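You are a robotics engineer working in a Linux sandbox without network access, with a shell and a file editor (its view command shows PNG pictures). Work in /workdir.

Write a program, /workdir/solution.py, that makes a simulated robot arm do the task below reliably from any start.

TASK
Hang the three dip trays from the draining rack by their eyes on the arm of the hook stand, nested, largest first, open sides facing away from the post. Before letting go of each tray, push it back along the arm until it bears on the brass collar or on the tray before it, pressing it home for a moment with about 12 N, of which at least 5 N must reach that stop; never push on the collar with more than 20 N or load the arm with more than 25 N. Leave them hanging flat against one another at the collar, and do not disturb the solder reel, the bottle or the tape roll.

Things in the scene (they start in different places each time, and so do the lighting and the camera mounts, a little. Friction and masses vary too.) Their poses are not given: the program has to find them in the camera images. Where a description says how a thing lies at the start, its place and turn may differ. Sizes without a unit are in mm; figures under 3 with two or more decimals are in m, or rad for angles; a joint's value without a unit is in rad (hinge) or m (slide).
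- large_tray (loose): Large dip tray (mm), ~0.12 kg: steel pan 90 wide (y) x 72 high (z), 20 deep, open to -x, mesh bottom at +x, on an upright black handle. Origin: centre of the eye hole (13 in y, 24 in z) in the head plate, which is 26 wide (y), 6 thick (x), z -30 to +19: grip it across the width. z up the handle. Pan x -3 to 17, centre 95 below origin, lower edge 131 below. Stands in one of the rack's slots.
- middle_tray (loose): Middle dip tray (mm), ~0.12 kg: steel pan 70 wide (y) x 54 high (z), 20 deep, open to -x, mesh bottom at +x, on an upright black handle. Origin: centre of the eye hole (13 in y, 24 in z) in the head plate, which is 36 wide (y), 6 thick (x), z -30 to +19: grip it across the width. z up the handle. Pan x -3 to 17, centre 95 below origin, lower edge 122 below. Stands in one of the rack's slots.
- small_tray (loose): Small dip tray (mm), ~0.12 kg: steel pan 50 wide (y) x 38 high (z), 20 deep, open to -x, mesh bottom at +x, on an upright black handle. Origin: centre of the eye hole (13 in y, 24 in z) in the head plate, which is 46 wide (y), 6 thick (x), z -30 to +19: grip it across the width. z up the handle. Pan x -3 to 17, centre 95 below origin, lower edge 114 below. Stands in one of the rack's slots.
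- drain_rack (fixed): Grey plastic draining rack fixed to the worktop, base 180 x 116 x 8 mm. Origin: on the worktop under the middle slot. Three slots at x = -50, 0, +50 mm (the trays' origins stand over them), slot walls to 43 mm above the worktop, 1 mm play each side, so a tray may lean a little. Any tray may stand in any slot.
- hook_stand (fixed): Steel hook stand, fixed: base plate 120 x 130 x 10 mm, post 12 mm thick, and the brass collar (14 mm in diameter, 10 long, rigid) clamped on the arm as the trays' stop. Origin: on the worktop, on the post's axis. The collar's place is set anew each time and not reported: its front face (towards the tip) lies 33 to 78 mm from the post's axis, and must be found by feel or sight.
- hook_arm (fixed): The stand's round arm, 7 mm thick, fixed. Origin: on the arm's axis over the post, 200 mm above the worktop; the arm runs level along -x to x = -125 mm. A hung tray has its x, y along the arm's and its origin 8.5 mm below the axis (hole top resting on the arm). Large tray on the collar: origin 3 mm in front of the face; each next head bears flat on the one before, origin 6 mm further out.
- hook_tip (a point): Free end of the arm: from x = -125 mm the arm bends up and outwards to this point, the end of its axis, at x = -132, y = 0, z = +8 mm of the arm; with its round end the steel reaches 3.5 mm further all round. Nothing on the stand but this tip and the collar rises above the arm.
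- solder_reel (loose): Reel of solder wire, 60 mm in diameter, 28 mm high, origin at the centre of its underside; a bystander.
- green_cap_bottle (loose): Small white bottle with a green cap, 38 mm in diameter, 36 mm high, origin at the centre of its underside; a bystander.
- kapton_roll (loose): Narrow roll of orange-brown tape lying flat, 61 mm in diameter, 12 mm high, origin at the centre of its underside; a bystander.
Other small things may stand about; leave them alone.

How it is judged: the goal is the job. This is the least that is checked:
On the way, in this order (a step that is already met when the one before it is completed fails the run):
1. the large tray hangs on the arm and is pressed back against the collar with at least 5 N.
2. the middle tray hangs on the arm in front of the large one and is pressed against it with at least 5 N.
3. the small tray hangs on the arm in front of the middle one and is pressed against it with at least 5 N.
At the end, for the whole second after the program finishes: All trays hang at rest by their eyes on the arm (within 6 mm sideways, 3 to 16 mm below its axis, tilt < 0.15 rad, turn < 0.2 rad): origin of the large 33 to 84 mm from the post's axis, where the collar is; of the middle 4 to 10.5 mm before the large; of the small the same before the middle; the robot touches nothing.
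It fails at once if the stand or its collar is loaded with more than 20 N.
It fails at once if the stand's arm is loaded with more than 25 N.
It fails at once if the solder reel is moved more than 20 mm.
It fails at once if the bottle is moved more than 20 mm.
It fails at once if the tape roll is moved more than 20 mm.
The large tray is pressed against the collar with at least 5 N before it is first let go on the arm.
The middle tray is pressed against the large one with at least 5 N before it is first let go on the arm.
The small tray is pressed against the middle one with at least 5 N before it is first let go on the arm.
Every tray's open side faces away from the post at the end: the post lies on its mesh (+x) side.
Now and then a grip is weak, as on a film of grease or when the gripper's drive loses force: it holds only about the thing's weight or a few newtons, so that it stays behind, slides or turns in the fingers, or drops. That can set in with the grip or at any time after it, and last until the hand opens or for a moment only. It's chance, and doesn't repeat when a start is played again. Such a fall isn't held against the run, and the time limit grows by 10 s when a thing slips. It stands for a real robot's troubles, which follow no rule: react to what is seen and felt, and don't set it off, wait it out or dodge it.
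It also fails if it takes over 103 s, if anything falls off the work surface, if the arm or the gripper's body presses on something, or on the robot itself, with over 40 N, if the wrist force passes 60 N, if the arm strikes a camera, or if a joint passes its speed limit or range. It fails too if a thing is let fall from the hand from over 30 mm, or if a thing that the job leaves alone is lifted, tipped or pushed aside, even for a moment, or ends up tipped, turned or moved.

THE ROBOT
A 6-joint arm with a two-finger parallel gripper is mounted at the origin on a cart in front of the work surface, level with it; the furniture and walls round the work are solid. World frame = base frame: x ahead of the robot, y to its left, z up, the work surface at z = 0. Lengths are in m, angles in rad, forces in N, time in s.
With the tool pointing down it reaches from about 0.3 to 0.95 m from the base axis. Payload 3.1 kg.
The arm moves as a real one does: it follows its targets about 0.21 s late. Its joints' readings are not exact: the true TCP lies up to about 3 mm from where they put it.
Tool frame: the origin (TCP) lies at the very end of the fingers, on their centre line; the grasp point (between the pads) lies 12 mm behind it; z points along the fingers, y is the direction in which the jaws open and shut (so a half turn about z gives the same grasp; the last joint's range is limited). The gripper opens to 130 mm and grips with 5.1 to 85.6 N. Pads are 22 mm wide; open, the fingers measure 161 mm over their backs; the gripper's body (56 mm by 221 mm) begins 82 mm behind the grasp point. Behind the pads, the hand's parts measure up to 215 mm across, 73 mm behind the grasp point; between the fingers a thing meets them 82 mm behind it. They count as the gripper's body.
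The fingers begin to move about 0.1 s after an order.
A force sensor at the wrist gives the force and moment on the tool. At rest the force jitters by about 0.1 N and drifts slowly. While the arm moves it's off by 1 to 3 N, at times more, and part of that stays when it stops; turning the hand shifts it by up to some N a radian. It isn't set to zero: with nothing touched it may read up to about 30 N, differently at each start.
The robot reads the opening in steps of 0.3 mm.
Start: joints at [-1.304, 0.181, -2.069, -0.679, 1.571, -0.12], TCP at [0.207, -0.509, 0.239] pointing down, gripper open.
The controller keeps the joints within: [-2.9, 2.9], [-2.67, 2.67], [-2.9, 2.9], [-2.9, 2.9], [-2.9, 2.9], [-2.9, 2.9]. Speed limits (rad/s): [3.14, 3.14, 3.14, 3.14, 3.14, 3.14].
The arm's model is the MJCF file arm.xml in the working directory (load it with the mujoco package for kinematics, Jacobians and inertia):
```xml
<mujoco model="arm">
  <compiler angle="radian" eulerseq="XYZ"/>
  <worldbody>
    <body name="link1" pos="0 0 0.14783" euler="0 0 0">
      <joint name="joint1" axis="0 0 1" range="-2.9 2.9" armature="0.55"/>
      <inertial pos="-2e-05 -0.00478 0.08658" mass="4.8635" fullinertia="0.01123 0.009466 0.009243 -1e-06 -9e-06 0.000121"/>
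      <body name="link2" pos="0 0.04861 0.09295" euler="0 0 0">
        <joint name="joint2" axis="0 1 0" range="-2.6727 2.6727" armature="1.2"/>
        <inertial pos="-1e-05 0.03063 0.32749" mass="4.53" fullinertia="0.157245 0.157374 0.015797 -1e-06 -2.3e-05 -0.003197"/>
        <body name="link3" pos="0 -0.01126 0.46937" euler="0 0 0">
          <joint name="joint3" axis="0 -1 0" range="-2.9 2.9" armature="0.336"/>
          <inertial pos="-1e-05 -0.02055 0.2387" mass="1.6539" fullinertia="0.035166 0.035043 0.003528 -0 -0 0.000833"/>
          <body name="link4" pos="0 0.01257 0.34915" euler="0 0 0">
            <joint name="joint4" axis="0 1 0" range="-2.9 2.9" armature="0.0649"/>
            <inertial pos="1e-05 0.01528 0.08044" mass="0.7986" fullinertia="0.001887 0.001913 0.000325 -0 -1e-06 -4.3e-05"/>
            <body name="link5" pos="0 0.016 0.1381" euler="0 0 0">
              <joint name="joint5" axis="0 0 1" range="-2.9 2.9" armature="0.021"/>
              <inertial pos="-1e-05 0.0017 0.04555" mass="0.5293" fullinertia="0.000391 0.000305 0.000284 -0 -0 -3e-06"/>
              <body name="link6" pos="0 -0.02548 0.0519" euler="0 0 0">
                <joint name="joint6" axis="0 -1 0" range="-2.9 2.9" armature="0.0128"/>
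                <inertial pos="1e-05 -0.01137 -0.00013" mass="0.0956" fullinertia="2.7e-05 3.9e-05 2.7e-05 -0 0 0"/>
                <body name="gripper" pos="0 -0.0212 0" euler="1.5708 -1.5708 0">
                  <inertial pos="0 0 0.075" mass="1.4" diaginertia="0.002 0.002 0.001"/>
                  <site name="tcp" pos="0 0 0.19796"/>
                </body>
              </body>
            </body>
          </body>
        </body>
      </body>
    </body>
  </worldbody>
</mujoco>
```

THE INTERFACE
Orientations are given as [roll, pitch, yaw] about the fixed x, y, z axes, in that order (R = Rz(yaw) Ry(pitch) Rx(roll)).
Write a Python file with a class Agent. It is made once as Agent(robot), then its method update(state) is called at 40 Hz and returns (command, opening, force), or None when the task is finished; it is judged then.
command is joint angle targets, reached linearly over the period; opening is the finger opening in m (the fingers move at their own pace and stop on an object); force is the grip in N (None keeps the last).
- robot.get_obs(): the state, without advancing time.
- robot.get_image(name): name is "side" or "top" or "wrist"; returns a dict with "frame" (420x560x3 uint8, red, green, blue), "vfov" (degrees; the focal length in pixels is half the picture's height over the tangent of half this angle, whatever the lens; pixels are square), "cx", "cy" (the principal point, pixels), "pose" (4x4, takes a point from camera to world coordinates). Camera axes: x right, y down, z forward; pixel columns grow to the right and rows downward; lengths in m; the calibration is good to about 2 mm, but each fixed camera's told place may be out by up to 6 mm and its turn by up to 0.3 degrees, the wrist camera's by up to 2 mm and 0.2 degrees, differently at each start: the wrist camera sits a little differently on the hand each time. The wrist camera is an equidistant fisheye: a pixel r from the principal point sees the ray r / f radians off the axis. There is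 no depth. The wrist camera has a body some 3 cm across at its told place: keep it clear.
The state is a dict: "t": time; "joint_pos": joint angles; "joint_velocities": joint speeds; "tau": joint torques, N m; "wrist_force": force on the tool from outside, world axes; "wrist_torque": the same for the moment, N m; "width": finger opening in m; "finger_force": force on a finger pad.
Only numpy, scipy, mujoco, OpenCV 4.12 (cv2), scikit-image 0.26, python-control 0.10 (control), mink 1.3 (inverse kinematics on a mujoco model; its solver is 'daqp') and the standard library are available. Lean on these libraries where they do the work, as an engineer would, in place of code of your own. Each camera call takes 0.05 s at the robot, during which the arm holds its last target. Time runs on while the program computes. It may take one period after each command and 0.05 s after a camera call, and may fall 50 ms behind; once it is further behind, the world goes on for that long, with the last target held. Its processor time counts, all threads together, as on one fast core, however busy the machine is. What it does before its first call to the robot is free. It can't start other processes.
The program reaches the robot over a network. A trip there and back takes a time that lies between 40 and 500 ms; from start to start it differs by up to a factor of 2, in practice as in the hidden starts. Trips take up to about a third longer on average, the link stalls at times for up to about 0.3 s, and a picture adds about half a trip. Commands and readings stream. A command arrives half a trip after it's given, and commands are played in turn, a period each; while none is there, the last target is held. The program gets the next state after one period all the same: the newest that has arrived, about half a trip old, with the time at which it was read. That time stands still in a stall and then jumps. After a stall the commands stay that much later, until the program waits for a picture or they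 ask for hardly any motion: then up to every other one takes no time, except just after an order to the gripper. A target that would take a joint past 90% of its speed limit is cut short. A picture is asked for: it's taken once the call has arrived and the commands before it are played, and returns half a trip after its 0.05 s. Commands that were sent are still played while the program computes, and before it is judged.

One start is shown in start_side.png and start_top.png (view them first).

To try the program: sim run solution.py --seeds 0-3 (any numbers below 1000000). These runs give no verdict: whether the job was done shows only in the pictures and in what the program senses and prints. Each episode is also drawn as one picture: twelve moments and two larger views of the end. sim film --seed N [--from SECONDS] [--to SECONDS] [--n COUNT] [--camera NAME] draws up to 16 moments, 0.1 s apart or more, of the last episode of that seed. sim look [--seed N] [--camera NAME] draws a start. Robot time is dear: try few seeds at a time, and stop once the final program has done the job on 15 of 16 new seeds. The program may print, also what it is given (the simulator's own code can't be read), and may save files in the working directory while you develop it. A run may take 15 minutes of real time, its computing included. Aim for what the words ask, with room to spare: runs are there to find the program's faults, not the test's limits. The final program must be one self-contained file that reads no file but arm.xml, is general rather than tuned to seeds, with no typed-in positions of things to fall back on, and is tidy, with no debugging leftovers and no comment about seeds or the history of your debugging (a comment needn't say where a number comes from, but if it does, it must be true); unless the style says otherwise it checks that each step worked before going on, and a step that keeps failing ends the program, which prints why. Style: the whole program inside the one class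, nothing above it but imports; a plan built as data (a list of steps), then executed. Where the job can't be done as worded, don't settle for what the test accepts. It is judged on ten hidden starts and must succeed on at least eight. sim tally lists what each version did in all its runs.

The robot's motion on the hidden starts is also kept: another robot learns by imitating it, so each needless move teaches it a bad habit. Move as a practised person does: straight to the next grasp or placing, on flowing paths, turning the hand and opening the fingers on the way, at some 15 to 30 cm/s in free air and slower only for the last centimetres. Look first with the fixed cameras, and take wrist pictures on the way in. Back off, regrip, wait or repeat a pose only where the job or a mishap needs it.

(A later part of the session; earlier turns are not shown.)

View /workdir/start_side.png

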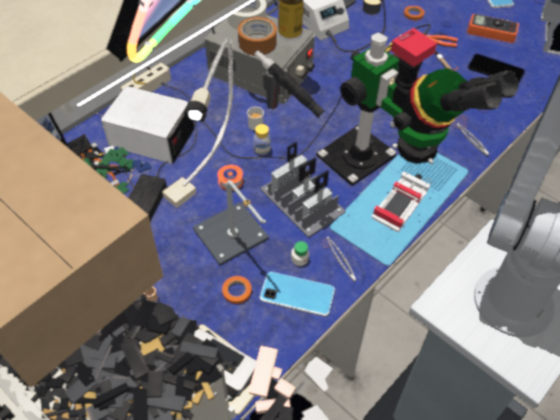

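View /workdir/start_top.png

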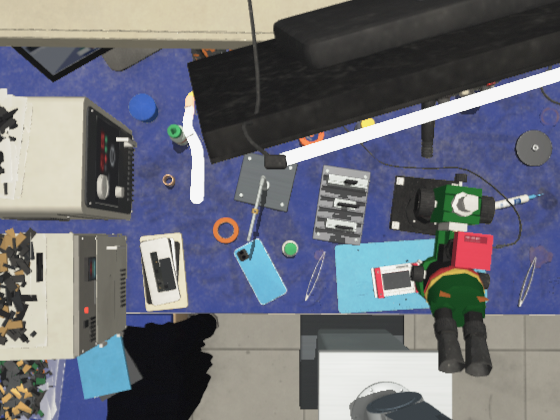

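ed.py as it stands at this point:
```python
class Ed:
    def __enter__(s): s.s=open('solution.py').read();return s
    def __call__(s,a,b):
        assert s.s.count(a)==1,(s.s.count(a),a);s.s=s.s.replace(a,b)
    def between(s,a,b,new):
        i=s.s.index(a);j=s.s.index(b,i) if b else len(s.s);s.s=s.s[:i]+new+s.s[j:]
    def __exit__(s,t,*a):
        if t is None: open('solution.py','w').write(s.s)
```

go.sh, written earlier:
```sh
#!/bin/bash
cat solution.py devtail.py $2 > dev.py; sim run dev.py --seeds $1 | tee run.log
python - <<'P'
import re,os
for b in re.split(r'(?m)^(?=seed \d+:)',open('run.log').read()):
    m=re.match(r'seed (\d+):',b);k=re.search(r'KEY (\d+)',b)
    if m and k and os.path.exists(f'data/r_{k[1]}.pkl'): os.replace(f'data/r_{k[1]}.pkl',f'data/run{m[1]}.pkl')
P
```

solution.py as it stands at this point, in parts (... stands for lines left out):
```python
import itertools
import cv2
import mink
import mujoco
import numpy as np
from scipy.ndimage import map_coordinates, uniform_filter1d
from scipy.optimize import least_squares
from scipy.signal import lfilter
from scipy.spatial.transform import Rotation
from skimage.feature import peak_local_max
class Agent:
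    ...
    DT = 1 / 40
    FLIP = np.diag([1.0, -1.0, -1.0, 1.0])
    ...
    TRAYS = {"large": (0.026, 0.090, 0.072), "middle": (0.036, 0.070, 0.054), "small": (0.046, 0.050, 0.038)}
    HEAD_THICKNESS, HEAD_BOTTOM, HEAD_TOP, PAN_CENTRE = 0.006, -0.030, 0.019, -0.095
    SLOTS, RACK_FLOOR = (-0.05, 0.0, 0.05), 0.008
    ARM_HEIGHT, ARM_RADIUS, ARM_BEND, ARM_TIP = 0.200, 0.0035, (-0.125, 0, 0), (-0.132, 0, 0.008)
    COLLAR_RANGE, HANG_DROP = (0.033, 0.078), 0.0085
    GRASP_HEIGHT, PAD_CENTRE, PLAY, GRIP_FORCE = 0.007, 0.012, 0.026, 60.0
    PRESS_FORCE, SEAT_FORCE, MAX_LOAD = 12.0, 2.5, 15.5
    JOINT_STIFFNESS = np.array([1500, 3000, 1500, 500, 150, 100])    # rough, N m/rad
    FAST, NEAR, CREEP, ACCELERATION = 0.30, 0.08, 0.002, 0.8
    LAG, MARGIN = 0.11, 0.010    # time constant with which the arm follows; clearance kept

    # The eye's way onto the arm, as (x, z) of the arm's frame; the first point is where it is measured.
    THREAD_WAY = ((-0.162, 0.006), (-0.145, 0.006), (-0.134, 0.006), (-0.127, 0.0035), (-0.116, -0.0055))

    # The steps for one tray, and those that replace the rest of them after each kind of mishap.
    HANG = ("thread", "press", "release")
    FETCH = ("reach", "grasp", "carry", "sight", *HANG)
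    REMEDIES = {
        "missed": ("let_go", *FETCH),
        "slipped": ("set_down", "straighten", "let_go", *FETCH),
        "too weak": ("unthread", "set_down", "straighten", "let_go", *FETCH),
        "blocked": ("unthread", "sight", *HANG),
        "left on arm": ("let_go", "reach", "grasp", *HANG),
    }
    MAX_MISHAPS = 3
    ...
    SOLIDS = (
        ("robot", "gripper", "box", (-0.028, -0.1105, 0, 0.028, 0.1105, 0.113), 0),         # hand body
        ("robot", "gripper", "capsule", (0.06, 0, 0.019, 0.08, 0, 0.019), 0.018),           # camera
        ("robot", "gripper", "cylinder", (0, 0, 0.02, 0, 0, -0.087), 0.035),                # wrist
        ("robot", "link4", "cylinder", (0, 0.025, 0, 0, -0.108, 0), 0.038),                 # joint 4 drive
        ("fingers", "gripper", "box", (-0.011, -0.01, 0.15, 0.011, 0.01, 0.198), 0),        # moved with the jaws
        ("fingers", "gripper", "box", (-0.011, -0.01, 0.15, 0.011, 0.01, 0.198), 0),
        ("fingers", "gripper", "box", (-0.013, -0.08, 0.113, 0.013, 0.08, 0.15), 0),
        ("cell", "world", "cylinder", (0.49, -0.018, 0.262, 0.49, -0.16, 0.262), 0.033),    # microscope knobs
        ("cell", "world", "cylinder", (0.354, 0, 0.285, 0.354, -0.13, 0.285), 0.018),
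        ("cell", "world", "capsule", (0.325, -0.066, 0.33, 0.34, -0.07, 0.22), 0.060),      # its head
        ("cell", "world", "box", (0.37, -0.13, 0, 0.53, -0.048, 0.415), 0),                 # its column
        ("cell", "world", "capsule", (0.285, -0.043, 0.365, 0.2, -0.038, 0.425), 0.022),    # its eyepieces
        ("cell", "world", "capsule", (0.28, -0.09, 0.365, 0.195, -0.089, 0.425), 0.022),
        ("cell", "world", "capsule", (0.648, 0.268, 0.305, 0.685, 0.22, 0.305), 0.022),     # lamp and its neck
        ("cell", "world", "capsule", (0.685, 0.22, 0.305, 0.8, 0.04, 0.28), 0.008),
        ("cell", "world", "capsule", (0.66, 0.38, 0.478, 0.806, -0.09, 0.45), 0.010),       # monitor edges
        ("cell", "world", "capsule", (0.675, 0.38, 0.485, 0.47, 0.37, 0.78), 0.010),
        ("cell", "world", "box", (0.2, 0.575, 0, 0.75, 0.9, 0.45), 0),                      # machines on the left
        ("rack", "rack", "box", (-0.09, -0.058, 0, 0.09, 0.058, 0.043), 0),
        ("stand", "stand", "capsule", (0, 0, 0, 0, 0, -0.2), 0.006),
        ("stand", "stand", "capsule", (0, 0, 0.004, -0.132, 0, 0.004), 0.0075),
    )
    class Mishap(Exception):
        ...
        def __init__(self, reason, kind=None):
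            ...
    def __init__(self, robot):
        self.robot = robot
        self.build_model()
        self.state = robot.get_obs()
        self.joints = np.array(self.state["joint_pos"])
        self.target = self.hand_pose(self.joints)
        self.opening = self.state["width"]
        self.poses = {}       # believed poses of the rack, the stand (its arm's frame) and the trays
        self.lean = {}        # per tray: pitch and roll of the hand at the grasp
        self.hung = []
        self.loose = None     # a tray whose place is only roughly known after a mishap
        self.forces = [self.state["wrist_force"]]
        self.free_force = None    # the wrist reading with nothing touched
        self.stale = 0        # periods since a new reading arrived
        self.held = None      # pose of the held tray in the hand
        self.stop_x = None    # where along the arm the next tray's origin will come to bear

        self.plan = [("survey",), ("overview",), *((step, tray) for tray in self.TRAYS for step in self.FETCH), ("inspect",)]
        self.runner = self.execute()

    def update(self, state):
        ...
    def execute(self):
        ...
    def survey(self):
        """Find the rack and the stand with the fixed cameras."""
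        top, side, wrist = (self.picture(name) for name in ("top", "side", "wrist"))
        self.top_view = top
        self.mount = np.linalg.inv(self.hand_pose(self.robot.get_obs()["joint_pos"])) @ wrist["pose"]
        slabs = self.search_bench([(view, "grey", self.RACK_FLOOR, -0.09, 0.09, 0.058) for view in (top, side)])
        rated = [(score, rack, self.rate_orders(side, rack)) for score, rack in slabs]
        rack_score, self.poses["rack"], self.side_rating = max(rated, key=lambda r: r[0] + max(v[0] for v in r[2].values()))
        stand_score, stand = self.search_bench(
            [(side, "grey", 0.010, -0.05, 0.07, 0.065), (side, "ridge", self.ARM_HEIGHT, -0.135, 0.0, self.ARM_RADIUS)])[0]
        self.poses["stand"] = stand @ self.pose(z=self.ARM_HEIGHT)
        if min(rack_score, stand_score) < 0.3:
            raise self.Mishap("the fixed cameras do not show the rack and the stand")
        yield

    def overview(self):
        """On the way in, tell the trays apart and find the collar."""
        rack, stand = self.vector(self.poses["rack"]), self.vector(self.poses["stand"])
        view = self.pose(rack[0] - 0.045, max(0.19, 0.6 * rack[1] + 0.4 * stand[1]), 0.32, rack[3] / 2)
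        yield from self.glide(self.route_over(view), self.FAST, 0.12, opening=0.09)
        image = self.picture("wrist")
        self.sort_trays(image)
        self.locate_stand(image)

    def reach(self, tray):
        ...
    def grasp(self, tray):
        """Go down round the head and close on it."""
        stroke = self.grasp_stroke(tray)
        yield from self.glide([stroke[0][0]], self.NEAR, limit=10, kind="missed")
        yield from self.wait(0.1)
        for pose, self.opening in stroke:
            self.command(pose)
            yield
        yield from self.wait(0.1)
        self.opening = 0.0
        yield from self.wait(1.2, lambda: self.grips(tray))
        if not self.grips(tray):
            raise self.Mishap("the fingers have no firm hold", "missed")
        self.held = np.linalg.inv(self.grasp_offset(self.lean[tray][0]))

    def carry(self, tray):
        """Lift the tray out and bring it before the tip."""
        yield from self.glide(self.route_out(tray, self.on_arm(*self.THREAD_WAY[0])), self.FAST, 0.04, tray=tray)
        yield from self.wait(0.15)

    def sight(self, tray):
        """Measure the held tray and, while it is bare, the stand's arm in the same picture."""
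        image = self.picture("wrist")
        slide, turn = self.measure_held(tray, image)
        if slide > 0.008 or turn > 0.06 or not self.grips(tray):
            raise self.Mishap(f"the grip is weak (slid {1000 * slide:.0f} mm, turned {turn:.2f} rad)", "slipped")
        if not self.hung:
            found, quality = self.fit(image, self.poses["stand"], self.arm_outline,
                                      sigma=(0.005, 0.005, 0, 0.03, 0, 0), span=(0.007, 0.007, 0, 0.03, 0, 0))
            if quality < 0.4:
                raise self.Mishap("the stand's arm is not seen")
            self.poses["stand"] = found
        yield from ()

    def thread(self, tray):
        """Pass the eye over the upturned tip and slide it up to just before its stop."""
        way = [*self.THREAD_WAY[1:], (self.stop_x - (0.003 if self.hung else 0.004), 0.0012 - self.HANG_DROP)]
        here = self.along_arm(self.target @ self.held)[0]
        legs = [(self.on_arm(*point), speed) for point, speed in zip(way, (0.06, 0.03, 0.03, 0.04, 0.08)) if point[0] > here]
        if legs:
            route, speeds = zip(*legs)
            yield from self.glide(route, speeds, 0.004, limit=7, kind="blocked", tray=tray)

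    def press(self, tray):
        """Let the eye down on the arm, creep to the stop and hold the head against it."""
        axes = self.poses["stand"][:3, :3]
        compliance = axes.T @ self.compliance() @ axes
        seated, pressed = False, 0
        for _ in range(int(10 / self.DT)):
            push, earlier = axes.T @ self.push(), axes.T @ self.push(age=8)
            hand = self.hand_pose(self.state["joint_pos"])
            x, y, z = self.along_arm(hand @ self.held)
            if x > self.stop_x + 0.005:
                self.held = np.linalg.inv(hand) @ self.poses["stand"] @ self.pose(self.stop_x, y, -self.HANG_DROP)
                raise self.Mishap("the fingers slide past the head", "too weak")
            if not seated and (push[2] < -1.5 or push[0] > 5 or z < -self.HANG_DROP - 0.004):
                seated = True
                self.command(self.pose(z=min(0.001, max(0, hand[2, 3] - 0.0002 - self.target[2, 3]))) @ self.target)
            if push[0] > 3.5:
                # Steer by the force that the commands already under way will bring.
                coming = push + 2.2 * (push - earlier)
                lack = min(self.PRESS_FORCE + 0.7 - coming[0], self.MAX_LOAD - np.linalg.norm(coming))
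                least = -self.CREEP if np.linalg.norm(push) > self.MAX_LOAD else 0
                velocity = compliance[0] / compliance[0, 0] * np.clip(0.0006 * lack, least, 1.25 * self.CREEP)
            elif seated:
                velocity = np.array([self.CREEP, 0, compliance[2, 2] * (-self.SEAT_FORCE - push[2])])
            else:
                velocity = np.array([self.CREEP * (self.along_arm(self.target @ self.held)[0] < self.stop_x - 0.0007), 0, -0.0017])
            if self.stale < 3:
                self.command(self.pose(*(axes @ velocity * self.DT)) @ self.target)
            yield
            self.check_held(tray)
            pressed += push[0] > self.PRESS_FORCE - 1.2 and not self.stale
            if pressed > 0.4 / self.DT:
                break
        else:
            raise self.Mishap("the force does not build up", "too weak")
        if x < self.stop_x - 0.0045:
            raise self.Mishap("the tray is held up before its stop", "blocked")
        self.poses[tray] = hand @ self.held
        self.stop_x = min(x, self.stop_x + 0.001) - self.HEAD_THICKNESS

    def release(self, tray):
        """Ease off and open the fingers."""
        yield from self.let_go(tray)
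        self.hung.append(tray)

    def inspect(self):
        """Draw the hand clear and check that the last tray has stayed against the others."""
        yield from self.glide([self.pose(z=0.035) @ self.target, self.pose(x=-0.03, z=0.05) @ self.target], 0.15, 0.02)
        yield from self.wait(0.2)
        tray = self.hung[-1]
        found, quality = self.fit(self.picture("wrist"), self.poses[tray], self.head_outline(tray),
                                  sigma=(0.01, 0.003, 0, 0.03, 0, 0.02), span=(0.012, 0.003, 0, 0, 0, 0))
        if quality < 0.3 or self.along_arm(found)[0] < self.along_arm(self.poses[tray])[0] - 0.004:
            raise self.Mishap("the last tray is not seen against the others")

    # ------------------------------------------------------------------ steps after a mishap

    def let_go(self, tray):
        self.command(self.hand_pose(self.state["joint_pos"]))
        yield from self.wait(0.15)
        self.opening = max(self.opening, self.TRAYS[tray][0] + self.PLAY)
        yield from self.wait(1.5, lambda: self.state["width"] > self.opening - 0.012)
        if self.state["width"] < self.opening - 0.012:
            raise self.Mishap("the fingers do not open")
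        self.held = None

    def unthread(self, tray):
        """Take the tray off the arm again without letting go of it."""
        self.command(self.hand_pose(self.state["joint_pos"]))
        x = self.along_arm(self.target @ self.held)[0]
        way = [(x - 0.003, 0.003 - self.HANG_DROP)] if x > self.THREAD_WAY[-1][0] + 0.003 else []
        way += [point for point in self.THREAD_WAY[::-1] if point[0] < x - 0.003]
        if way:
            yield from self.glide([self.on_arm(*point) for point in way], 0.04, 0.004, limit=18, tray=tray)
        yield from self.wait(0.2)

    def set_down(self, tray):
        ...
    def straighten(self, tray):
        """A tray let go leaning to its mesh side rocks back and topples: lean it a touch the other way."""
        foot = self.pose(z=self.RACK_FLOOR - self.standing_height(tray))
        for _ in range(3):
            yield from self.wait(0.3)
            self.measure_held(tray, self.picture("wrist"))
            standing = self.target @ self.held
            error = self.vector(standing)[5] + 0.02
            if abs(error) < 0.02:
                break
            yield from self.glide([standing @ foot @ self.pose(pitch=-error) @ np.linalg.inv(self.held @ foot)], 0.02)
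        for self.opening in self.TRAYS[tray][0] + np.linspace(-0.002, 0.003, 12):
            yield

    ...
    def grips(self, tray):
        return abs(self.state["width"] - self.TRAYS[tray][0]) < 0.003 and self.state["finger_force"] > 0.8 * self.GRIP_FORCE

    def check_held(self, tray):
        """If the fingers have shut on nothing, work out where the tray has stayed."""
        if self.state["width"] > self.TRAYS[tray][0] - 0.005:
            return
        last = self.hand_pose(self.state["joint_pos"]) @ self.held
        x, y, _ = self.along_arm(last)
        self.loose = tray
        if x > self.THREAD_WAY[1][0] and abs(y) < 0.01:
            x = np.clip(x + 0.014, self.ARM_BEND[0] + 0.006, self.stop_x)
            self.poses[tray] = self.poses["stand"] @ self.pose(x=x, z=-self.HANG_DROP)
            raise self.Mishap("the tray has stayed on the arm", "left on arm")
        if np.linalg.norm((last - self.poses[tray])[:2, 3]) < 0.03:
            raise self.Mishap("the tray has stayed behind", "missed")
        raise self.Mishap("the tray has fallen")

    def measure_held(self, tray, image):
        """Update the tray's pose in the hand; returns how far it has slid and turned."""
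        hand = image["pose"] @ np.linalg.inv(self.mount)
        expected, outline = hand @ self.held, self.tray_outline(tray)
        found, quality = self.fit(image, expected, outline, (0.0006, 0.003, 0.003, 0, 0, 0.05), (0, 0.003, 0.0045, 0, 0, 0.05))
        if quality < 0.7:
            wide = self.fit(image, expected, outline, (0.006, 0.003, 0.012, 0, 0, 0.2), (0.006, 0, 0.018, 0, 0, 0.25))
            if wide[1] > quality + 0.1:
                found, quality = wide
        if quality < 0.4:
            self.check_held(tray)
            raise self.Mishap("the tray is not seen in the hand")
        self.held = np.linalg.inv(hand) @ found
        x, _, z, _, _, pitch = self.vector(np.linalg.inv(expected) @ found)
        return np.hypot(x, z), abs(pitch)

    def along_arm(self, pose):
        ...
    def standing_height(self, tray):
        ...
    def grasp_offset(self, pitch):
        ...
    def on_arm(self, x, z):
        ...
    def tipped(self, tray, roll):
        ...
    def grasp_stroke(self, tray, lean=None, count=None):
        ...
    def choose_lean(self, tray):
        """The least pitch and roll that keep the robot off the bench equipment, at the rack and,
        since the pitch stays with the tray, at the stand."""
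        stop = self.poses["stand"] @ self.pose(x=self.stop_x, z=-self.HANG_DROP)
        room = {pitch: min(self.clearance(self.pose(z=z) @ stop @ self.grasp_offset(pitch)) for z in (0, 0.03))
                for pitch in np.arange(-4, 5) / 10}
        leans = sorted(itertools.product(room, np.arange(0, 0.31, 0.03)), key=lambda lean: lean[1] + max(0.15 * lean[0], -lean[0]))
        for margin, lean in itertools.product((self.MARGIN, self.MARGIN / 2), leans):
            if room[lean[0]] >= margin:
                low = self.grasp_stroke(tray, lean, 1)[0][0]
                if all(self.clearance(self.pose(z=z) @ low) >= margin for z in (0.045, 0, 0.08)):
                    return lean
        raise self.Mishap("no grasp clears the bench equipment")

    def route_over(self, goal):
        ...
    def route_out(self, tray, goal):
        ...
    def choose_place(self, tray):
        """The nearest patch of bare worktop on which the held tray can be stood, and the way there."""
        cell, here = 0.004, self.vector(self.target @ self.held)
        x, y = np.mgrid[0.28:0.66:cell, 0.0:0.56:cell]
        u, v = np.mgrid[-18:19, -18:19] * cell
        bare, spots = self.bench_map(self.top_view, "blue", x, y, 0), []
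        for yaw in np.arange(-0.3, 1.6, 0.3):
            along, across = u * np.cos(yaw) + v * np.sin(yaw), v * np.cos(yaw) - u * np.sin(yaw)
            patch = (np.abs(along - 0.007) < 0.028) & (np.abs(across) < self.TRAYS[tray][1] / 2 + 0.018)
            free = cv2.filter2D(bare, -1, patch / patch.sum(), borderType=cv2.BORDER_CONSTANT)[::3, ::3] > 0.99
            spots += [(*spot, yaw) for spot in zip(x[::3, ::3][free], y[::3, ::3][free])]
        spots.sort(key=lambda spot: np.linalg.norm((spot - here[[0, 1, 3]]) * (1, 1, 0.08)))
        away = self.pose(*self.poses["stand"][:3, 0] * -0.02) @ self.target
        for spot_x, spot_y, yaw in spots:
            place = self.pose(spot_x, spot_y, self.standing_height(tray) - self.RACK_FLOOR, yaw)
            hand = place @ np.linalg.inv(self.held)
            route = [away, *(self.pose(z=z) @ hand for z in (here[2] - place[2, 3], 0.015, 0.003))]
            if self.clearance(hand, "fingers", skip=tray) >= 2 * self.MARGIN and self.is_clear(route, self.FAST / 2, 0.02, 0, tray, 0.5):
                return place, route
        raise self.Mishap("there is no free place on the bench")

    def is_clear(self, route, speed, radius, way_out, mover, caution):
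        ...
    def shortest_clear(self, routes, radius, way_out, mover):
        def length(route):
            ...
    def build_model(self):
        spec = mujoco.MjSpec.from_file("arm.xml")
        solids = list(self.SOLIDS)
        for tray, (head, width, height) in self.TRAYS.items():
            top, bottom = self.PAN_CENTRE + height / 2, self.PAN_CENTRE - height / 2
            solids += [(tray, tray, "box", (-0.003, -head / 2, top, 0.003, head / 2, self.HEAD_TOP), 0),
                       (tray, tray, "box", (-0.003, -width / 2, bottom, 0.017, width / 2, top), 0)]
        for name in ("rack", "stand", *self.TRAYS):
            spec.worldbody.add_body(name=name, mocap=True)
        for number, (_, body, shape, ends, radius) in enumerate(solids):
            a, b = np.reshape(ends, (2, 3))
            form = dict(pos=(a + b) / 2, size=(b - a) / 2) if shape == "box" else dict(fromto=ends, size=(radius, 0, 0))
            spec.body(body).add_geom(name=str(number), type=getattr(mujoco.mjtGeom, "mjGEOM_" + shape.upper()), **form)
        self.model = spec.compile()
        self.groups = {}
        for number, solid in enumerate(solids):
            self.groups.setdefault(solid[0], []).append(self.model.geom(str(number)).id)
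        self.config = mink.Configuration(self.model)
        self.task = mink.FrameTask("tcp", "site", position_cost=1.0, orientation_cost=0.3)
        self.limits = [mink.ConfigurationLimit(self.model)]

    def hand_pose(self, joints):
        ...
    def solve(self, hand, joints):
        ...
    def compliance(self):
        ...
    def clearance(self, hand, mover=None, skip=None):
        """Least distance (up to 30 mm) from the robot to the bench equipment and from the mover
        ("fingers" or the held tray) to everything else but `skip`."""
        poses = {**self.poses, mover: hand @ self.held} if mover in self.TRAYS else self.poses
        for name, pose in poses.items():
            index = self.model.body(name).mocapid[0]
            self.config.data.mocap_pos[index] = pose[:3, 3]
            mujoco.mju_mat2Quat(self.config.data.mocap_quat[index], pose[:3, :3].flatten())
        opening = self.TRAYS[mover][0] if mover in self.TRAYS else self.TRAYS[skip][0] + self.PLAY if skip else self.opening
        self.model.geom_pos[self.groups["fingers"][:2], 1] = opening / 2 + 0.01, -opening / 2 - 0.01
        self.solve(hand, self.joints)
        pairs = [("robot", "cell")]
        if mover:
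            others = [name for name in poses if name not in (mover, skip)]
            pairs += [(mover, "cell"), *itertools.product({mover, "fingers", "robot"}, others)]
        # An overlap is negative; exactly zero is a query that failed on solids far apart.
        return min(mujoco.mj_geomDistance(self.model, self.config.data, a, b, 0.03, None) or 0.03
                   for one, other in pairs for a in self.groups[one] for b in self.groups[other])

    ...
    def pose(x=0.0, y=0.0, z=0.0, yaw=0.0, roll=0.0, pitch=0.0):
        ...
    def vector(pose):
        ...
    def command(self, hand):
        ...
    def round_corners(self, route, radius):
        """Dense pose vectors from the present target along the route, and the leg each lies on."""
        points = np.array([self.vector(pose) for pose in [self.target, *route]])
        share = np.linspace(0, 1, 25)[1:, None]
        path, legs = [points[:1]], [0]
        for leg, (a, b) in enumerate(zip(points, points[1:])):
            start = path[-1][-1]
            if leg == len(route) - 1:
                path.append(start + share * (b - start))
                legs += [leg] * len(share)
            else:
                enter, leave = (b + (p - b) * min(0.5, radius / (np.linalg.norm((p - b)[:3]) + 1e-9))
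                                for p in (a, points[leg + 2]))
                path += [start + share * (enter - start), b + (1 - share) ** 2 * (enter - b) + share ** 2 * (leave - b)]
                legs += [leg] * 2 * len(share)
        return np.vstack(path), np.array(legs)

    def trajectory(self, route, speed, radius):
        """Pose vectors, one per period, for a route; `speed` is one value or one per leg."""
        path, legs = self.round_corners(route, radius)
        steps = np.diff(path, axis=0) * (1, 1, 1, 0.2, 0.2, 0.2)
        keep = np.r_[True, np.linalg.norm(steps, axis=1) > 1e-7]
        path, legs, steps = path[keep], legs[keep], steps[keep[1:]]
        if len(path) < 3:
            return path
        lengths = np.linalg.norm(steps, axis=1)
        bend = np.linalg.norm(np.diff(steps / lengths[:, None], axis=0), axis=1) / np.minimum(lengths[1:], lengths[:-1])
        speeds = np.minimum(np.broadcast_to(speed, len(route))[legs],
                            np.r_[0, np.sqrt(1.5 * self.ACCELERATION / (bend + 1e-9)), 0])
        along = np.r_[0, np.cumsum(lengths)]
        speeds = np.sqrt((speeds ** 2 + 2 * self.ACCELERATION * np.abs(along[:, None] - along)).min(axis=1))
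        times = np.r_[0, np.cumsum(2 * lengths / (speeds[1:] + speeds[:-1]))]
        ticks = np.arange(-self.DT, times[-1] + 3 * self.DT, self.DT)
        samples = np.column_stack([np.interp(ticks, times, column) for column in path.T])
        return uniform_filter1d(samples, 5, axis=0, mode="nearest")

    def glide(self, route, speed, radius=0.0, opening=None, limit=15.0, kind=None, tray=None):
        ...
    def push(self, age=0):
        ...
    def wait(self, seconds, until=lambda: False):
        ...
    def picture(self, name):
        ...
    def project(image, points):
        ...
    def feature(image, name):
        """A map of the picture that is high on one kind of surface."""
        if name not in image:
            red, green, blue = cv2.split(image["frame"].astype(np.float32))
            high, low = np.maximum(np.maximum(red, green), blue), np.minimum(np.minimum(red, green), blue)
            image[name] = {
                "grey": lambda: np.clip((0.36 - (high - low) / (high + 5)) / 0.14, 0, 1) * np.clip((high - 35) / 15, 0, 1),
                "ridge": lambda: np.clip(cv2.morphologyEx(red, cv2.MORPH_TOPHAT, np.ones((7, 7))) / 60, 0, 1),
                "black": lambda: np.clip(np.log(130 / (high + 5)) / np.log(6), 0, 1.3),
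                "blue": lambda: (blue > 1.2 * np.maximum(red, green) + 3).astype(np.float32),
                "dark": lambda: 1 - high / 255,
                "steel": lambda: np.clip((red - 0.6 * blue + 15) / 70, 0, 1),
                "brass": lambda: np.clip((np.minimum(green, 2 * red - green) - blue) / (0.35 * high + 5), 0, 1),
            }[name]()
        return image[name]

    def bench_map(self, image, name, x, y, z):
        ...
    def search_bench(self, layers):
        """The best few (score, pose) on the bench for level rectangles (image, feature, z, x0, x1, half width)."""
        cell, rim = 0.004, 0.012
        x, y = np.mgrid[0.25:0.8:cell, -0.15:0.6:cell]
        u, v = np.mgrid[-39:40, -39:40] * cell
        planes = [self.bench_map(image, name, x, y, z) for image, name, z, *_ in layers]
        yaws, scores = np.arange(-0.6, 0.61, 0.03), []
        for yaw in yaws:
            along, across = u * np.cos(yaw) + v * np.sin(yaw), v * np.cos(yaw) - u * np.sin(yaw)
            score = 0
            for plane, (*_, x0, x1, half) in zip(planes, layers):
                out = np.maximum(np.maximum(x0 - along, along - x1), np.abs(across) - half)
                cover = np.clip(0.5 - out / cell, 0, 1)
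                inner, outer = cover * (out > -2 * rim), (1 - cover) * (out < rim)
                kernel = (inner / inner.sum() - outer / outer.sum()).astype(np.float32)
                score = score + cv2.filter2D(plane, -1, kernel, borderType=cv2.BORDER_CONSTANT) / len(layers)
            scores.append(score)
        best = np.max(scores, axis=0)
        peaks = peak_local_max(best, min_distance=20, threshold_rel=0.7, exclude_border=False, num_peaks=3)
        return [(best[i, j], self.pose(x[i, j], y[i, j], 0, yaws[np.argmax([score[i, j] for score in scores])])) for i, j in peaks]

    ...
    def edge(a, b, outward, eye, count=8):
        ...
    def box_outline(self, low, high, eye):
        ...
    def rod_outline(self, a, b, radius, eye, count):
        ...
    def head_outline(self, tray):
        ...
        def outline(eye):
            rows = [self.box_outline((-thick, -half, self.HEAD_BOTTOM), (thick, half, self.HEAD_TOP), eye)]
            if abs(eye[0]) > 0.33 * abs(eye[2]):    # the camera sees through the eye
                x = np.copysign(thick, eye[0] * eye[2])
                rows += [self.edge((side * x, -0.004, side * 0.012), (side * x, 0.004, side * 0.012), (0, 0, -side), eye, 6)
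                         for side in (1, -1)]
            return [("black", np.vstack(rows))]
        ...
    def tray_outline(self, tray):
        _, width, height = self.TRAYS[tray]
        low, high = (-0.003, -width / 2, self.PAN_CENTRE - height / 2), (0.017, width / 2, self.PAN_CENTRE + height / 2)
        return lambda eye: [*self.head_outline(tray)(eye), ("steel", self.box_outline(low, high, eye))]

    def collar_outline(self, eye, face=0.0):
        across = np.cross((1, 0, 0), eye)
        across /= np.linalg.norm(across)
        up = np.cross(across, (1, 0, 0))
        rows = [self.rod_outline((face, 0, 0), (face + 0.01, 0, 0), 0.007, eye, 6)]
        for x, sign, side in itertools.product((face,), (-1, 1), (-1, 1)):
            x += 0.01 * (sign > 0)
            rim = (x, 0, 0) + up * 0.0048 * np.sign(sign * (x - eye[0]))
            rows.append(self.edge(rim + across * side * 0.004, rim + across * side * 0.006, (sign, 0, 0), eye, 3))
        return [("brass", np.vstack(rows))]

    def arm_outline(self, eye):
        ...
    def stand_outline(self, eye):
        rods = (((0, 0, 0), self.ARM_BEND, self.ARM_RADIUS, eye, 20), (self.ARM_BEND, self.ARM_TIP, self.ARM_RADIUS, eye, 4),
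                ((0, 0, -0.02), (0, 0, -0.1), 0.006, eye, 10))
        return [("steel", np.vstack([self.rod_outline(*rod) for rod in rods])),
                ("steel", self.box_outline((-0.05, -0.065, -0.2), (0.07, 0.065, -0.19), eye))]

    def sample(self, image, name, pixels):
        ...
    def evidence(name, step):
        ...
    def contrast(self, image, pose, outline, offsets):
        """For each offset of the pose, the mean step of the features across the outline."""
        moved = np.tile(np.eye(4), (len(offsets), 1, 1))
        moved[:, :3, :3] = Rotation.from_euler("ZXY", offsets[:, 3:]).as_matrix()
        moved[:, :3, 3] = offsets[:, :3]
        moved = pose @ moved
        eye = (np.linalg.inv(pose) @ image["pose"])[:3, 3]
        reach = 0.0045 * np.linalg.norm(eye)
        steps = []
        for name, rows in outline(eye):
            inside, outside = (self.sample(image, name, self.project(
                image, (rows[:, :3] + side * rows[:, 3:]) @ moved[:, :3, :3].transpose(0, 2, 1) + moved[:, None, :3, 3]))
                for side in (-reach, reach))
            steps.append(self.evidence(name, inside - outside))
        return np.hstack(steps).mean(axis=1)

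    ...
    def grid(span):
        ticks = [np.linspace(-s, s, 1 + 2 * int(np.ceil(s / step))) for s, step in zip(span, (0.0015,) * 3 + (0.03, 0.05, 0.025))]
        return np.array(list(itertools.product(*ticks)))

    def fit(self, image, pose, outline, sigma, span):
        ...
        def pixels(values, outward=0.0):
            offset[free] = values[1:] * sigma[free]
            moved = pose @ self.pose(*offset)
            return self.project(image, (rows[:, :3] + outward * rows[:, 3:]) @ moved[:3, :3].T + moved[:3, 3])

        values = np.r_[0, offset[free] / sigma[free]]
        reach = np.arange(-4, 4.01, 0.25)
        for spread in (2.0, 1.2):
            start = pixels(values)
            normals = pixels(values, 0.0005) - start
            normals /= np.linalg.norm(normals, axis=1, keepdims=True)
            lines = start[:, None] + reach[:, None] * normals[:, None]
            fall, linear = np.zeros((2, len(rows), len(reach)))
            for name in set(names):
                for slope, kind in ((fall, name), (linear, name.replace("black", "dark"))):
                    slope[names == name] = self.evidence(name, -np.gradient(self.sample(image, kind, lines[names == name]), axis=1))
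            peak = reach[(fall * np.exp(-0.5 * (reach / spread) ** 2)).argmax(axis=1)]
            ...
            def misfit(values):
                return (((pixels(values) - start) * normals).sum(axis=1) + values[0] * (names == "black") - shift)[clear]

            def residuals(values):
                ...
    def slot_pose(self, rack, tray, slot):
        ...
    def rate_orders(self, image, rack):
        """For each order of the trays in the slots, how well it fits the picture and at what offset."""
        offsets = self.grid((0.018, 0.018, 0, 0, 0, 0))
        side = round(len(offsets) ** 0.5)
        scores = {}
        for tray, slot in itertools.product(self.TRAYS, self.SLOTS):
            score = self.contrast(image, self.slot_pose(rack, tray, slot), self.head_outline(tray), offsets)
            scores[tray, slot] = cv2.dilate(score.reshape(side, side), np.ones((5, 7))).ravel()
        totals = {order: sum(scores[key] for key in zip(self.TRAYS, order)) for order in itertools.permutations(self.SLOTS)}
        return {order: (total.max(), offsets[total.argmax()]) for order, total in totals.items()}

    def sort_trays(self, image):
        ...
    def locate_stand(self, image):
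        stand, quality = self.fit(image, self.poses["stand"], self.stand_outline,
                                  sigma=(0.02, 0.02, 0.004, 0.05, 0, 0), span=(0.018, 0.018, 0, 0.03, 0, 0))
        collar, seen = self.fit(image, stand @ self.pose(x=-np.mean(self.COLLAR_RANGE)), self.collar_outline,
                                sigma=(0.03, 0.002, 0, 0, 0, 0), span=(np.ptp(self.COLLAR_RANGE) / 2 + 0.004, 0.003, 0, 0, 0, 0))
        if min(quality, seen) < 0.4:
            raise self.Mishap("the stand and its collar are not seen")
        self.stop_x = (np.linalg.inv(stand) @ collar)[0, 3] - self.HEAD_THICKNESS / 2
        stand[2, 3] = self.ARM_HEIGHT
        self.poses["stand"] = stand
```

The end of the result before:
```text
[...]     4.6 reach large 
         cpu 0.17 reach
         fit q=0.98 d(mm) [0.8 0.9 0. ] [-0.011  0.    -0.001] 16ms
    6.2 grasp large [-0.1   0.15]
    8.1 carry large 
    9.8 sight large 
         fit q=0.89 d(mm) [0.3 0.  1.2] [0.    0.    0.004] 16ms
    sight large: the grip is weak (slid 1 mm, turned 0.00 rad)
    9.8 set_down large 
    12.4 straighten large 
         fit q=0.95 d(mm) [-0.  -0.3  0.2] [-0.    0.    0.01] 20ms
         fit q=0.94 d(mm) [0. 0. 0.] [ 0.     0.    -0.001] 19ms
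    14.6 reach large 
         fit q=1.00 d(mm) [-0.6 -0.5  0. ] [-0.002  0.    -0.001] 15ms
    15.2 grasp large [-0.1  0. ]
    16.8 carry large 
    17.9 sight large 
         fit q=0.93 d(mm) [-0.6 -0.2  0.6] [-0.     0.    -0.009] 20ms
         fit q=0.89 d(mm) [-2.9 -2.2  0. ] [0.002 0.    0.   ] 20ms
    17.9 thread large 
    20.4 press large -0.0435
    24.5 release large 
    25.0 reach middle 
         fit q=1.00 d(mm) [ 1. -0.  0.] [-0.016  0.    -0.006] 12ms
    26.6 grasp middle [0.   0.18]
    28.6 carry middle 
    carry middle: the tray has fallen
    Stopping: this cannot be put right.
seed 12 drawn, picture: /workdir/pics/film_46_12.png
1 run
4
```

```bash
cd /workdir && cp solution.py sol_v12.py && python - <<'P'
from ed import Ed
with Ed() as rep:
    rep('''        self.poses = {}       # believed poses of the rack, the stand (its arm's frame) and the trays
''','''        self.mount = None         # pose of the wrist camera in the hand
        self.top_view = None      # the top camera's picture of the bench at the start
        self.side_rating = None   # how well each order of the trays fits the side camera's picture
        self.poses = {}           # believed poses of the rack, the stand (its arm's frame) and the trays
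''')
    rep.between('        self.lean = {}  ','        self.runner = self.execute()','''        self.lean = {}            # per tray: pitch and roll of the hand at the grasp
        self.hung = []
        self.loose = None         # a tray whose place is only roughly known after a mishap
        self.forces = [self.state["wrist_force"]]
        self.free_force = None    # the wrist reading with nothing touched
        self.stale = 0            # periods since a new reading arrived
        self.held = None          # pose of the held tray in the hand
        self.stop_x = None        # where along the arm the next tray's origin will come to bear

        self.plan = [("survey",), ("overview",)]
        self.plan += [(step, tray) for tray in self.TRAYS for step in self.FETCH]
        self.plan += [("inspect",)]
''')
    rep('''        rack_score, self.poses["rack"], self.side_rating = max(rated, key=lambda r: r[0] + max(v[0] for v in r[2].values()))
        stand_score, stand = self.search_bench(
            [(side, "grey", 0.010, -0.05, 0.07, 0.065), (side, "ridge", self.ARM_HEIGHT, -0.135, 0.0, self.ARM_RADIUS)])[0]
''','''        rack_score, self.poses["rack"], self.side_rating = max(
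            rated, key=lambda slab: slab[0] + max(score for score, _ in slab[2].values()))
        stand_score, stand = self.search_bench([(side, "grey", 0.010, -0.05, 0.07, 0.065),
                                                (side, "ridge", self.ARM_HEIGHT, -0.135, 0.0, self.ARM_RADIUS)])[0]
''')
    rep('''        for pose, self.opening in stroke:
            self.command(pose)
''','''        for pose, opening in stroke:
            self.command(pose)
            self.opening = opening
''')
    rep('''self.FAST, 0.04, tray=tray)
        yield from self.wait(0.15)
''','''self.FAST, 0.04, tray=tray)
''')
    rep('''        image = self.picture("wrist")
        slide, turn = self.measure_held(tray, image)
''','''        yield from self.wait(0.15)
        image = self.picture("wrist")
        slide, turn = self.measure_held(tray, image)
''')
    rep('''        yield from ()
''','')
    rep('''        way = [*self.THREAD_WAY[1:], (self.stop_x - (0.003 if self.hung else 0.004), 0.0012 - self.HANG_DROP)]
        here = self.along_arm(self.target @ self.held)[0]
        legs = [(self.on_arm(*point), speed) for point, speed in zip(way, (0.06, 0.03, 0.03, 0.04, 0.08)) if point[0] > here]
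''','''        way = [*self.THREAD_WAY[1:], (self.stop_x - (0.003 if self.hung else 0.004), 0.0012 - self.HANG_DROP)]
        here = self.along_arm(self.target @ self.held)[0]
        legs = [(self.on_arm(*point), speed) for point, speed in zip(way, self.THREAD_SPEEDS) if point[0] > here]
''')
    rep('''(-0.116, -0.0055))
''','''(-0.116, -0.0055))
    THREAD_SPEEDS = (0.06, 0.03, 0.03, 0.04, 0.08)
''')
    rep('''                self.command(self.pose(z=min(0.001, max(0, hand[2, 3] - 0.0002 - self.target[2, 3]))) @ self.target)
''','''                overrun = np.clip(hand[2, 3] - 0.0002 - self.target[2, 3], 0, 0.001)
                self.command(self.pose(z=overrun) @ self.target)
''')
    rep('''                velocity = np.array([self.CREEP * (self.along_arm(self.target @ self.held)[0] < self.stop_x - 0.0007), 0, -0.0017])
''','''                short = self.along_arm(self.target @ self.held)[0] < self.stop_x - 0.0007
                velocity = np.array([self.CREEP if short else 0, 0, -0.0017])
''')
    rep('''    def release(self, tray):
        """Ease off and open the fingers."""
        yield from self.let_go(tray)
        self.hung.append(tray)
''','''    def let_go(self, tray):
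        """Ease off and open the fingers."""
        self.command(self.hand_pose(self.state["joint_pos"]))
        yield from self.wait(0.15)
        self.opening = max(self.opening, self.TRAYS[tray][0] + self.PLAY)
        yield from self.wait(1.5, lambda: self.state["width"] > self.opening - 0.012)
        if self.state["width"] < self.opening - 0.012:
            raise self.Mishap("the fingers do not open")
        self.held = None

    def release(self, tray):
        """Leave the pressed tray hanging."""
        yield from self.let_go(tray)
        self.hung.append(tray)
''')
    rep.between('''    def let_go(self, tray):
        self.command(''','    def unthread','')
    rep('''        yield from self.glide([self.pose(z=0.035) @ self.target, self.pose(x=-0.03, z=0.05) @ self.target], 0.15, 0.02)
''','''        route = [self.pose(z=0.035) @ self.target, self.pose(x=-0.03, z=0.05) @ self.target]
        yield from self.glide(route, 0.15, 0.02)
''')
    rep('''0.04, 0.004, limit=18, tray=tray)
        yield from self.wait(0.2)
''','''0.04, 0.004, limit=18, tray=tray)
''')
    rep('''        for self.opening in self.TRAYS[tray][0] + np.linspace(-0.002, 0.003, 12):
            yield
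''','''        for gap in np.linspace(-0.002, 0.003, 12):
            self.opening = self.TRAYS[tray][0] + gap
            yield
''')
    rep('''        return abs(self.state["width"] - self.TRAYS[tray][0]) < 0.003 and self.state["finger_force"] > 0.8 * self.GRIP_FORCE
''','''        fits = abs(self.state["width"] - self.TRAYS[tray][0]) < 0.003
        return fits and self.state["finger_force"] > 0.8 * self.GRIP_FORCE
''')
    rep('''        last = self.hand_pose(self.state["joint_pos"]) @ self.held
        x, y, _ = self.along_arm(last)
''','''        x, y, _ = self.along_arm(self.hand_pose(self.state["joint_pos"]) @ self.held)
''')
    rep('''        if np.linalg.norm((last - self.poses[tray])[:2, 3]) < 0.03:
            raise self.Mishap("the tray has stayed behind", "missed")
        raise self.Mishap("the tray has fallen")
''','''        raise self.Mishap("the tray has slipped out of the fingers", "missed")
''')
    rep('''        found, quality = self.fit(image, expected, outline, (0.0006, 0.003, 0.003, 0, 0, 0.05), (0, 0.003, 0.0045, 0, 0, 0.05))
        if quality < 0.7:
            wide = self.fit(image, expected, outline, (0.006, 0.003, 0.012, 0, 0, 0.2), (0.006, 0, 0.018, 0, 0, 0.25))
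''','''        found, quality = self.fit(image, expected, outline,
                                  sigma=(0.0006, 0.003, 0.003, 0, 0, 0.05), span=(0, 0.003, 0.0045, 0, 0, 0.05))
        if quality < 0.7:
            wide = self.fit(image, expected, outline,
                            sigma=(0.006, 0.003, 0.012, 0, 0, 0.2), span=(0.006, 0, 0.018, 0, 0, 0.25))
''')
    rep('''        leans = sorted(itertools.product(room, np.arange(0, 0.31, 0.03)), key=lambda lean: lean[1] + max(0.15 * lean[0], -lean[0]))
''','''        leans = sorted(itertools.product(room, np.arange(0, 0.31, 0.03)),
                       key=lambda lean: lean[1] + max(0.15 * lean[0], -lean[0]))
''')
    rep('''            if self.clearance(hand, "fingers", skip=tray) >= 2 * self.MARGIN and self.is_clear(route, self.FAST / 2, 0.02, 0, tray, 0.5):
''','''            if (self.clearance(hand, "fingers", skip=tray) >= 2 * self.MARGIN
                    and self.is_clear(route, self.FAST / 2, 0.02, 0, tray, 0.5)):
''')
    rep('''            spec.body(body).add_geom(name=str(number), type=getattr(mujoco.mjtGeom, "mjGEOM_" + shape.upper()), **form)
''','''            kind = getattr(mujoco.mjtGeom, "mjGEOM_" + shape.upper())
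            spec.body(body).add_geom(name=str(number), type=kind, **form)
''')
    rep('''        opening = self.TRAYS[mover][0] if mover in self.TRAYS else self.TRAYS[skip][0] + self.PLAY if skip else self.opening
''','''        if mover in self.TRAYS:
            opening = self.TRAYS[mover][0]
        else:
            opening = self.TRAYS[skip][0] + self.PLAY if skip else self.opening
''')
    rep('''                    path += [start''' if False else '''                path += [start + share * (enter - start), b + (1 - share) ** 2 * (enter - b) + share ** 2 * (leave - b)]
''','''                path.append(start + share * (enter - start))
                path.append(b + (1 - share) ** 2 * (enter - b) + share ** 2 * (leave - b))
''')
    rep('''        bend = np.linalg.norm(np.diff(steps / lengths[:, None], axis=0), axis=1) / np.minimum(lengths[1:], lengths[:-1])
''','''        turns = np.linalg.norm(np.diff(steps / lengths[:, None], axis=0), axis=1)
        bend = turns / np.minimum(lengths[1:], lengths[:-1])
''')
    rep('''                "grey": lambda: np.clip((0.36 - (high - low) / (high + 5)) / 0.14, 0, 1) * np.clip((high - 35) / 15, 0, 1),
''','''                "grey": lambda: (np.clip((0.36 - (high - low) / (high + 5)) / 0.14, 0, 1)
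                                 * np.clip((high - 35) / 15, 0, 1)),
''')
    rep('''        best = np.max(scores, axis=0)
''','''        best, yaw = np.max(scores, axis=0), yaws[np.argmax(scores, axis=0)]
''')
    rep('''yaws[np.argmax([score[i, j] for score in scores])])) for''','''yaw[i, j])) for''')
    rep('''                rows += [self.edge((side * x, -0.004, side * 0.012), (side * x, 0.004, side * 0.012), (0, 0, -side), eye, 6)
                         for side in (1, -1)]
''','''                for side in (1, -1):
                    ends = [(side * x, y, side * 0.012) for y in (-0.004, 0.004)]
                    rows.append(self.edge(*ends, (0, 0, -side), eye, 6))
''')
    rep('''        low, high = (-0.003, -width / 2, self.PAN_CENTRE - height / 2), (0.017, width / 2, self.PAN_CENTRE + height / 2)
''','''        low = (-0.003, -width / 2, self.PAN_CENTRE - height / 2)
        high = (0.017, width / 2, self.PAN_CENTRE + height / 2)
''')
    rep('''        for x, sign, side in itertools.product((face,), (-1, 1), (-1, 1)):
            x += 0.01 * (sign > 0)
''','''        for (x, sign), side in itertools.product(((face, -1), (face + 0.01, 1)), (-1, 1)):
''')
    rep('''        rods = (((0, 0, 0), self.ARM_BEND, self.ARM_RADIUS, eye, 20), (self.ARM_BEND, self.ARM_TIP, self.ARM_RADIUS, eye, 4),
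''','''        rods = (((0, 0, 0), self.ARM_BEND, self.ARM_RADIUS, eye, 20),
                (self.ARM_BEND, self.ARM_TIP, self.ARM_RADIUS, eye, 4),
''')
    rep('''        steps = []
        for name, rows in outline(eye):
            inside, outside = (self.sample(image, name, self.project(
                image, (rows[:, :3] + side * rows[:, 3:]) @ moved[:, :3, :3].transpose(0, 2, 1) + moved[:, None, :3, 3]))
                for side in (-reach, reach))
''','''        turn, shift, steps = moved[:, :3, :3].transpose(0, 2, 1), moved[:, None, :3, 3], []
        for name, rows in outline(eye):
            points = [(rows[:, :3] + side * rows[:, 3:]) @ turn + shift for side in (-reach, reach)]
            inside, outside = (self.sample(image, name, self.project(image, side)) for side in points)
''')
    rep('''        ticks = [np.linspace(-s, s, 1 + 2 * int(np.ceil(s / step))) for s, step in zip(span, (0.0015,) * 3 + (0.03, 0.05, 0.025))]
''','''        steps = (0.0015, 0.0015, 0.0015, 0.03, 0.05, 0.025)
        ticks = [np.linspace(-half, half, 1 + 2 * int(np.ceil(half / step))) for half, step in zip(span, steps)]
''')
    rep('''                    slope[names == name] = self.evidence(name, -np.gradient(self.sample(image, kind, lines[names == name]), axis=1))
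''','''                    profile = self.sample(image, kind, lines[names == name])
                    slope[names == name] = self.evidence(name, -np.gradient(profile, axis=1))
''')
    rep('''                return (((pixels(values) - start) * normals).sum(axis=1) + values[0] * (names == "black") - shift)[clear]
''','''                outward = ((pixels(values) - start) * normals).sum(axis=1)
                return (outward + values[0] * (names == "black") - shift)[clear]
''')
    rep('''        totals = {order: sum(scores[key] for key in zip(self.TRAYS, order)) for order in itertools.permutations(self.SLOTS)}
''','''        totals = {order: sum(scores[key] for key in zip(self.TRAYS, order))
                  for order in itertools.permutations(self.SLOTS)}
''')
    rep('''        collar, seen = self.fit(image, stand @ self.pose(x=-np.mean(self.COLLAR_RANGE)), self.collar_outline,
                                sigma=(0.03, 0.002, 0, 0, 0, 0), span=(np.ptp(self.COLLAR_RANGE) / 2 + 0.004, 0.003, 0, 0, 0, 0))
''','''        middle, half = np.mean(self.COLLAR_RANGE), np.ptp(self.COLLAR_RANGE) / 2
        collar, seen = self.fit(image, stand @ self.pose(x=-middle), self.collar_outline,
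                                sigma=(0.03, 0.002, 0, 0, 0, 0), span=(half + 0.004, 0.003, 0, 0, 0, 0))
''')
P
awk 'length>120{print FILENAME":"NR": "length}' solution.py; python -m pyflakes solution.py 2>&1 | head; cat off2.py | head -30
```

```text
import pickle,numpy as np,itertools,cv2,time,glob
from solution import Agent
np.set_printoptions(precision=3,suppress=True,linewidth=160)
log,ims=pickle.load(open('data/e1.pkl','rb'))
for sd in range(12):
    D=pickle.load(open(f'data/s{sd}.pkl','rb'))
    class R:
        def get_obs(s):return D['obs']
        def get_image(s,n):return D.get(n,ims[3])
    a=Agent(R());f=a.search_bench;sc=[]
    def g(l):r=f(l);sc.append([round(float(x[0]),2) for x in r]);return r
    a.search_bench=g;t=time.process_time();list(a.survey());t=time.process_time()-t
    a.held=np.linalg.inv(a.grasp_offset(.2));a.joints=np.array([.5,.2,-2,-.7,1.57,0]);a.command(a.on_arm(-.158,.006));t1=time.process_time()
    pl,r=a.choose_place('large')
    print(sd,sc,round(max(v[0] for v in a.side_rating.values()),2),a.vector(a.poses['rack'])[[0,1,3]],a.vector(a.poses['stand'])[[0,1,3]],round(t,2),a.target[:2,3],a.vector(pl)[[0,1,3]],round(time.process_time()-t1,2))
```

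```bash
cd /workdir && python off2.py 2>&1 | tail -12; sed -i 's/if k==0 and s.cur==.carry. and .a. not in s.done/if 0/' inj.py; ./go.sh 12 inj.py | tail -60
```

```text
0 [[0.64, 0.53], [0.76]] 1.58 [ 0.514  0.086 -0.3  ] [ 0.558  0.25  -0.24 ] 0.46 [0.402 0.288] [ 0.412  0.42  -0.   ] 0.02
1 [[0.73, 0.61], [0.73]] 1.55 [0.514 0.118 0.27 ] [ 0.55   0.322 -0.06 ] 0.46 [0.39  0.332] [ 0.328  0.42  -0.   ] 0.02
2 [[0.65, 0.59], [0.76]] 1.58 [ 0.498  0.09  -0.24 ] [ 0.582  0.358 -0.06 ] 0.44 [0.422 0.368] [ 0.34  0.42 -0.3 ] 0.02
3 [[0.73, 0.57], [0.73]] 1.26 [0.486 0.082 0.03 ] [ 0.582  0.358 -0.24 ] 0.46 [0.426 0.396] [ 0.34   0.408 -0.3  ] 0.02
4 [[0.77, 0.58], [0.75]] 1.08 [0.494 0.114 0.09 ] [0.542 0.398 0.18 ] 0.45 [0.384 0.369] [0.316 0.408 0.3  ] 0.02
5 [[0.79, 0.6], [0.69]] 1.7 [ 0.522  0.122 -0.12 ] [0.594 0.354 0.09 ] 0.44 [0.434 0.34 ] [ 0.412  0.42  -0.3  ] 0.03
6 [[0.72, 0.56], [0.76]] 1.64 [ 0.514  0.158 -0.09 ] [0.582 0.358 0.09 ] 0.42 [0.422 0.344] [ 0.328  0.408 -0.   ] 0.02
7 [[0.63, 0.61], [0.7]] 0.91 [ 0.542  0.098 -0.24 ] [ 0.59   0.358 -0.18 ] 0.42 [0.432 0.387] [ 0.328  0.408 -0.3  ] 0.03
8 [[0.74, 0.56], [0.65]] 0.97 [0.494 0.126 0.18 ] [0.57 0.35 0.3 ] 0.41 [0.417 0.303] [0.424 0.42  1.2  ] 0.05
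9 [[0.62, 0.59], [0.71]] 1.08 [0.514 0.174 0.18 ] [ 0.546  0.406 -0.06 ] 0.4 [0.386 0.416] [0.484 0.3   1.5  ] 0.05
10 [[0.6, 0.59], [0.68]] 0.86 [ 0.526  0.174 -0.21 ] [0.554 0.386 0.24 ] 0.4 [0.398 0.348] [ 0.34  0.42 -0.  ] 0.02
11 [[0.62, 0.54], [0.61]] 1.02 [ 0.49   0.114 -0.27 ] [ 0.622  0.382 -0.21 ] 0.4 [0.465 0.415] [0.472 0.312 0.6  ] 0.1
    4.6 reach large 
         cpu 0.17 reach
         fit q=1.00 d(mm) [0.8 0.9 0. ] [-0.01   0.    -0.001] 12ms
    6.2 grasp large [-0.1   0.15]
    8.1 carry large 
    9.6 sight large 
         fit q=0.89 d(mm) [ 0.2 -0.1  1.3] [ 0.  0. -0.] 20ms
         fit q=0.88 d(mm) [-2.7 -2.2  0. ] [0.001 0.    0.   ] 16ms
    9.8 thread large 
    12.3 press large -0.0435
    16.1 release large 
    16.6 reach middle 
         fit q=1.00 d(mm) [ 0.9 -0.1  0. ] [-0.014  0.    -0.007] 12ms
    18.4 grasp middle [0.   0.18]
    20.4 carry middle 
    carry middle: the tray has slipped out of the fingers
    22.1 reach middle 
         fit q=1.00 d(mm) [-0.5  0.3  0. ] [-0.011  0.     0.001] 17ms
    22.9 grasp middle [0.   0.18]
    24.9 carry middle 
    26.3 sight middle 
         fit q=0.88 d(mm) [ 0.3 -0.2  1.1] [0.    0.    0.013] 24ms
    sight middle: the grip is weak (slid 1 mm, turned 0.01 rad)
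    26.4 set_down middle 
    28.8 straighten middle 
         fit q=0.98 d(mm) [-0.5 -0.   0.5] [-0.     0.     0.049] 20ms
         fit q=0.98 d(mm) [-0.1 -0.  -0.3] [-0.     0.    -0.002] 20ms
    31.8 reach middle 
         fit q=0.92 d(mm) [-5.2  0.7  0. ] [-0.002  0.     0.011] 19ms
    32.4 grasp middle [0. 0.]
    34.2 carry middle 
    35.1 sight middle 
         fit q=0.94 d(mm) [-1.1 -0.2  2.1] [ 0.     0.    -0.015] 22ms
    35.3 thread middle 
    37.8 press middle -0.0505
    42.0 release middle 
    42.5 reach small 
         fit q=1.00 d(mm) [0.5 0.8 0. ] [-0.018  0.     0.002] 15ms
    44.0 grasp small [0.   0.15]
    46.0 carry small 
    47.4 sight small 
         fit q=0.93 d(mm) [ 0.4 -0.2  0.8] [-0.     0.    -0.003] 23ms
    sight small: the grip is weak (slid 1 mm, turned 0.00 rad)
    47.5 set_down small 
    50.3 straighten small 
         fit q=0.97 d(mm) [-0.4 -0.   1.8] [-0.     0.     0.012] 23ms
         fit q=0.97 d(mm) [-0.1  0.  -0.1] [-0.     0.    -0.003] 29ms
    52.6 reach small 
         fit q=0.98 d(mm) [-3.9  0.9  0. ] [-0.008  0.    -0.02 ] 18ms
    53.2 grasp small [0. 0.]
    54.8 carry small 
    55.8 sight small 
         fit q=0.91 d(mm) [ 1.  -0.2 -1.1] [-0.    0.    0.01] 21ms
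    55.9 thread small 
    58.3 press small -0.0555
    press small: the tray has stayed on the arm
    let_go small: the fingers do not open
    Stopping: this cannot be put right.
seed 12 drawn, picture: /workdir/pics/film_47_12.png
1 run
```

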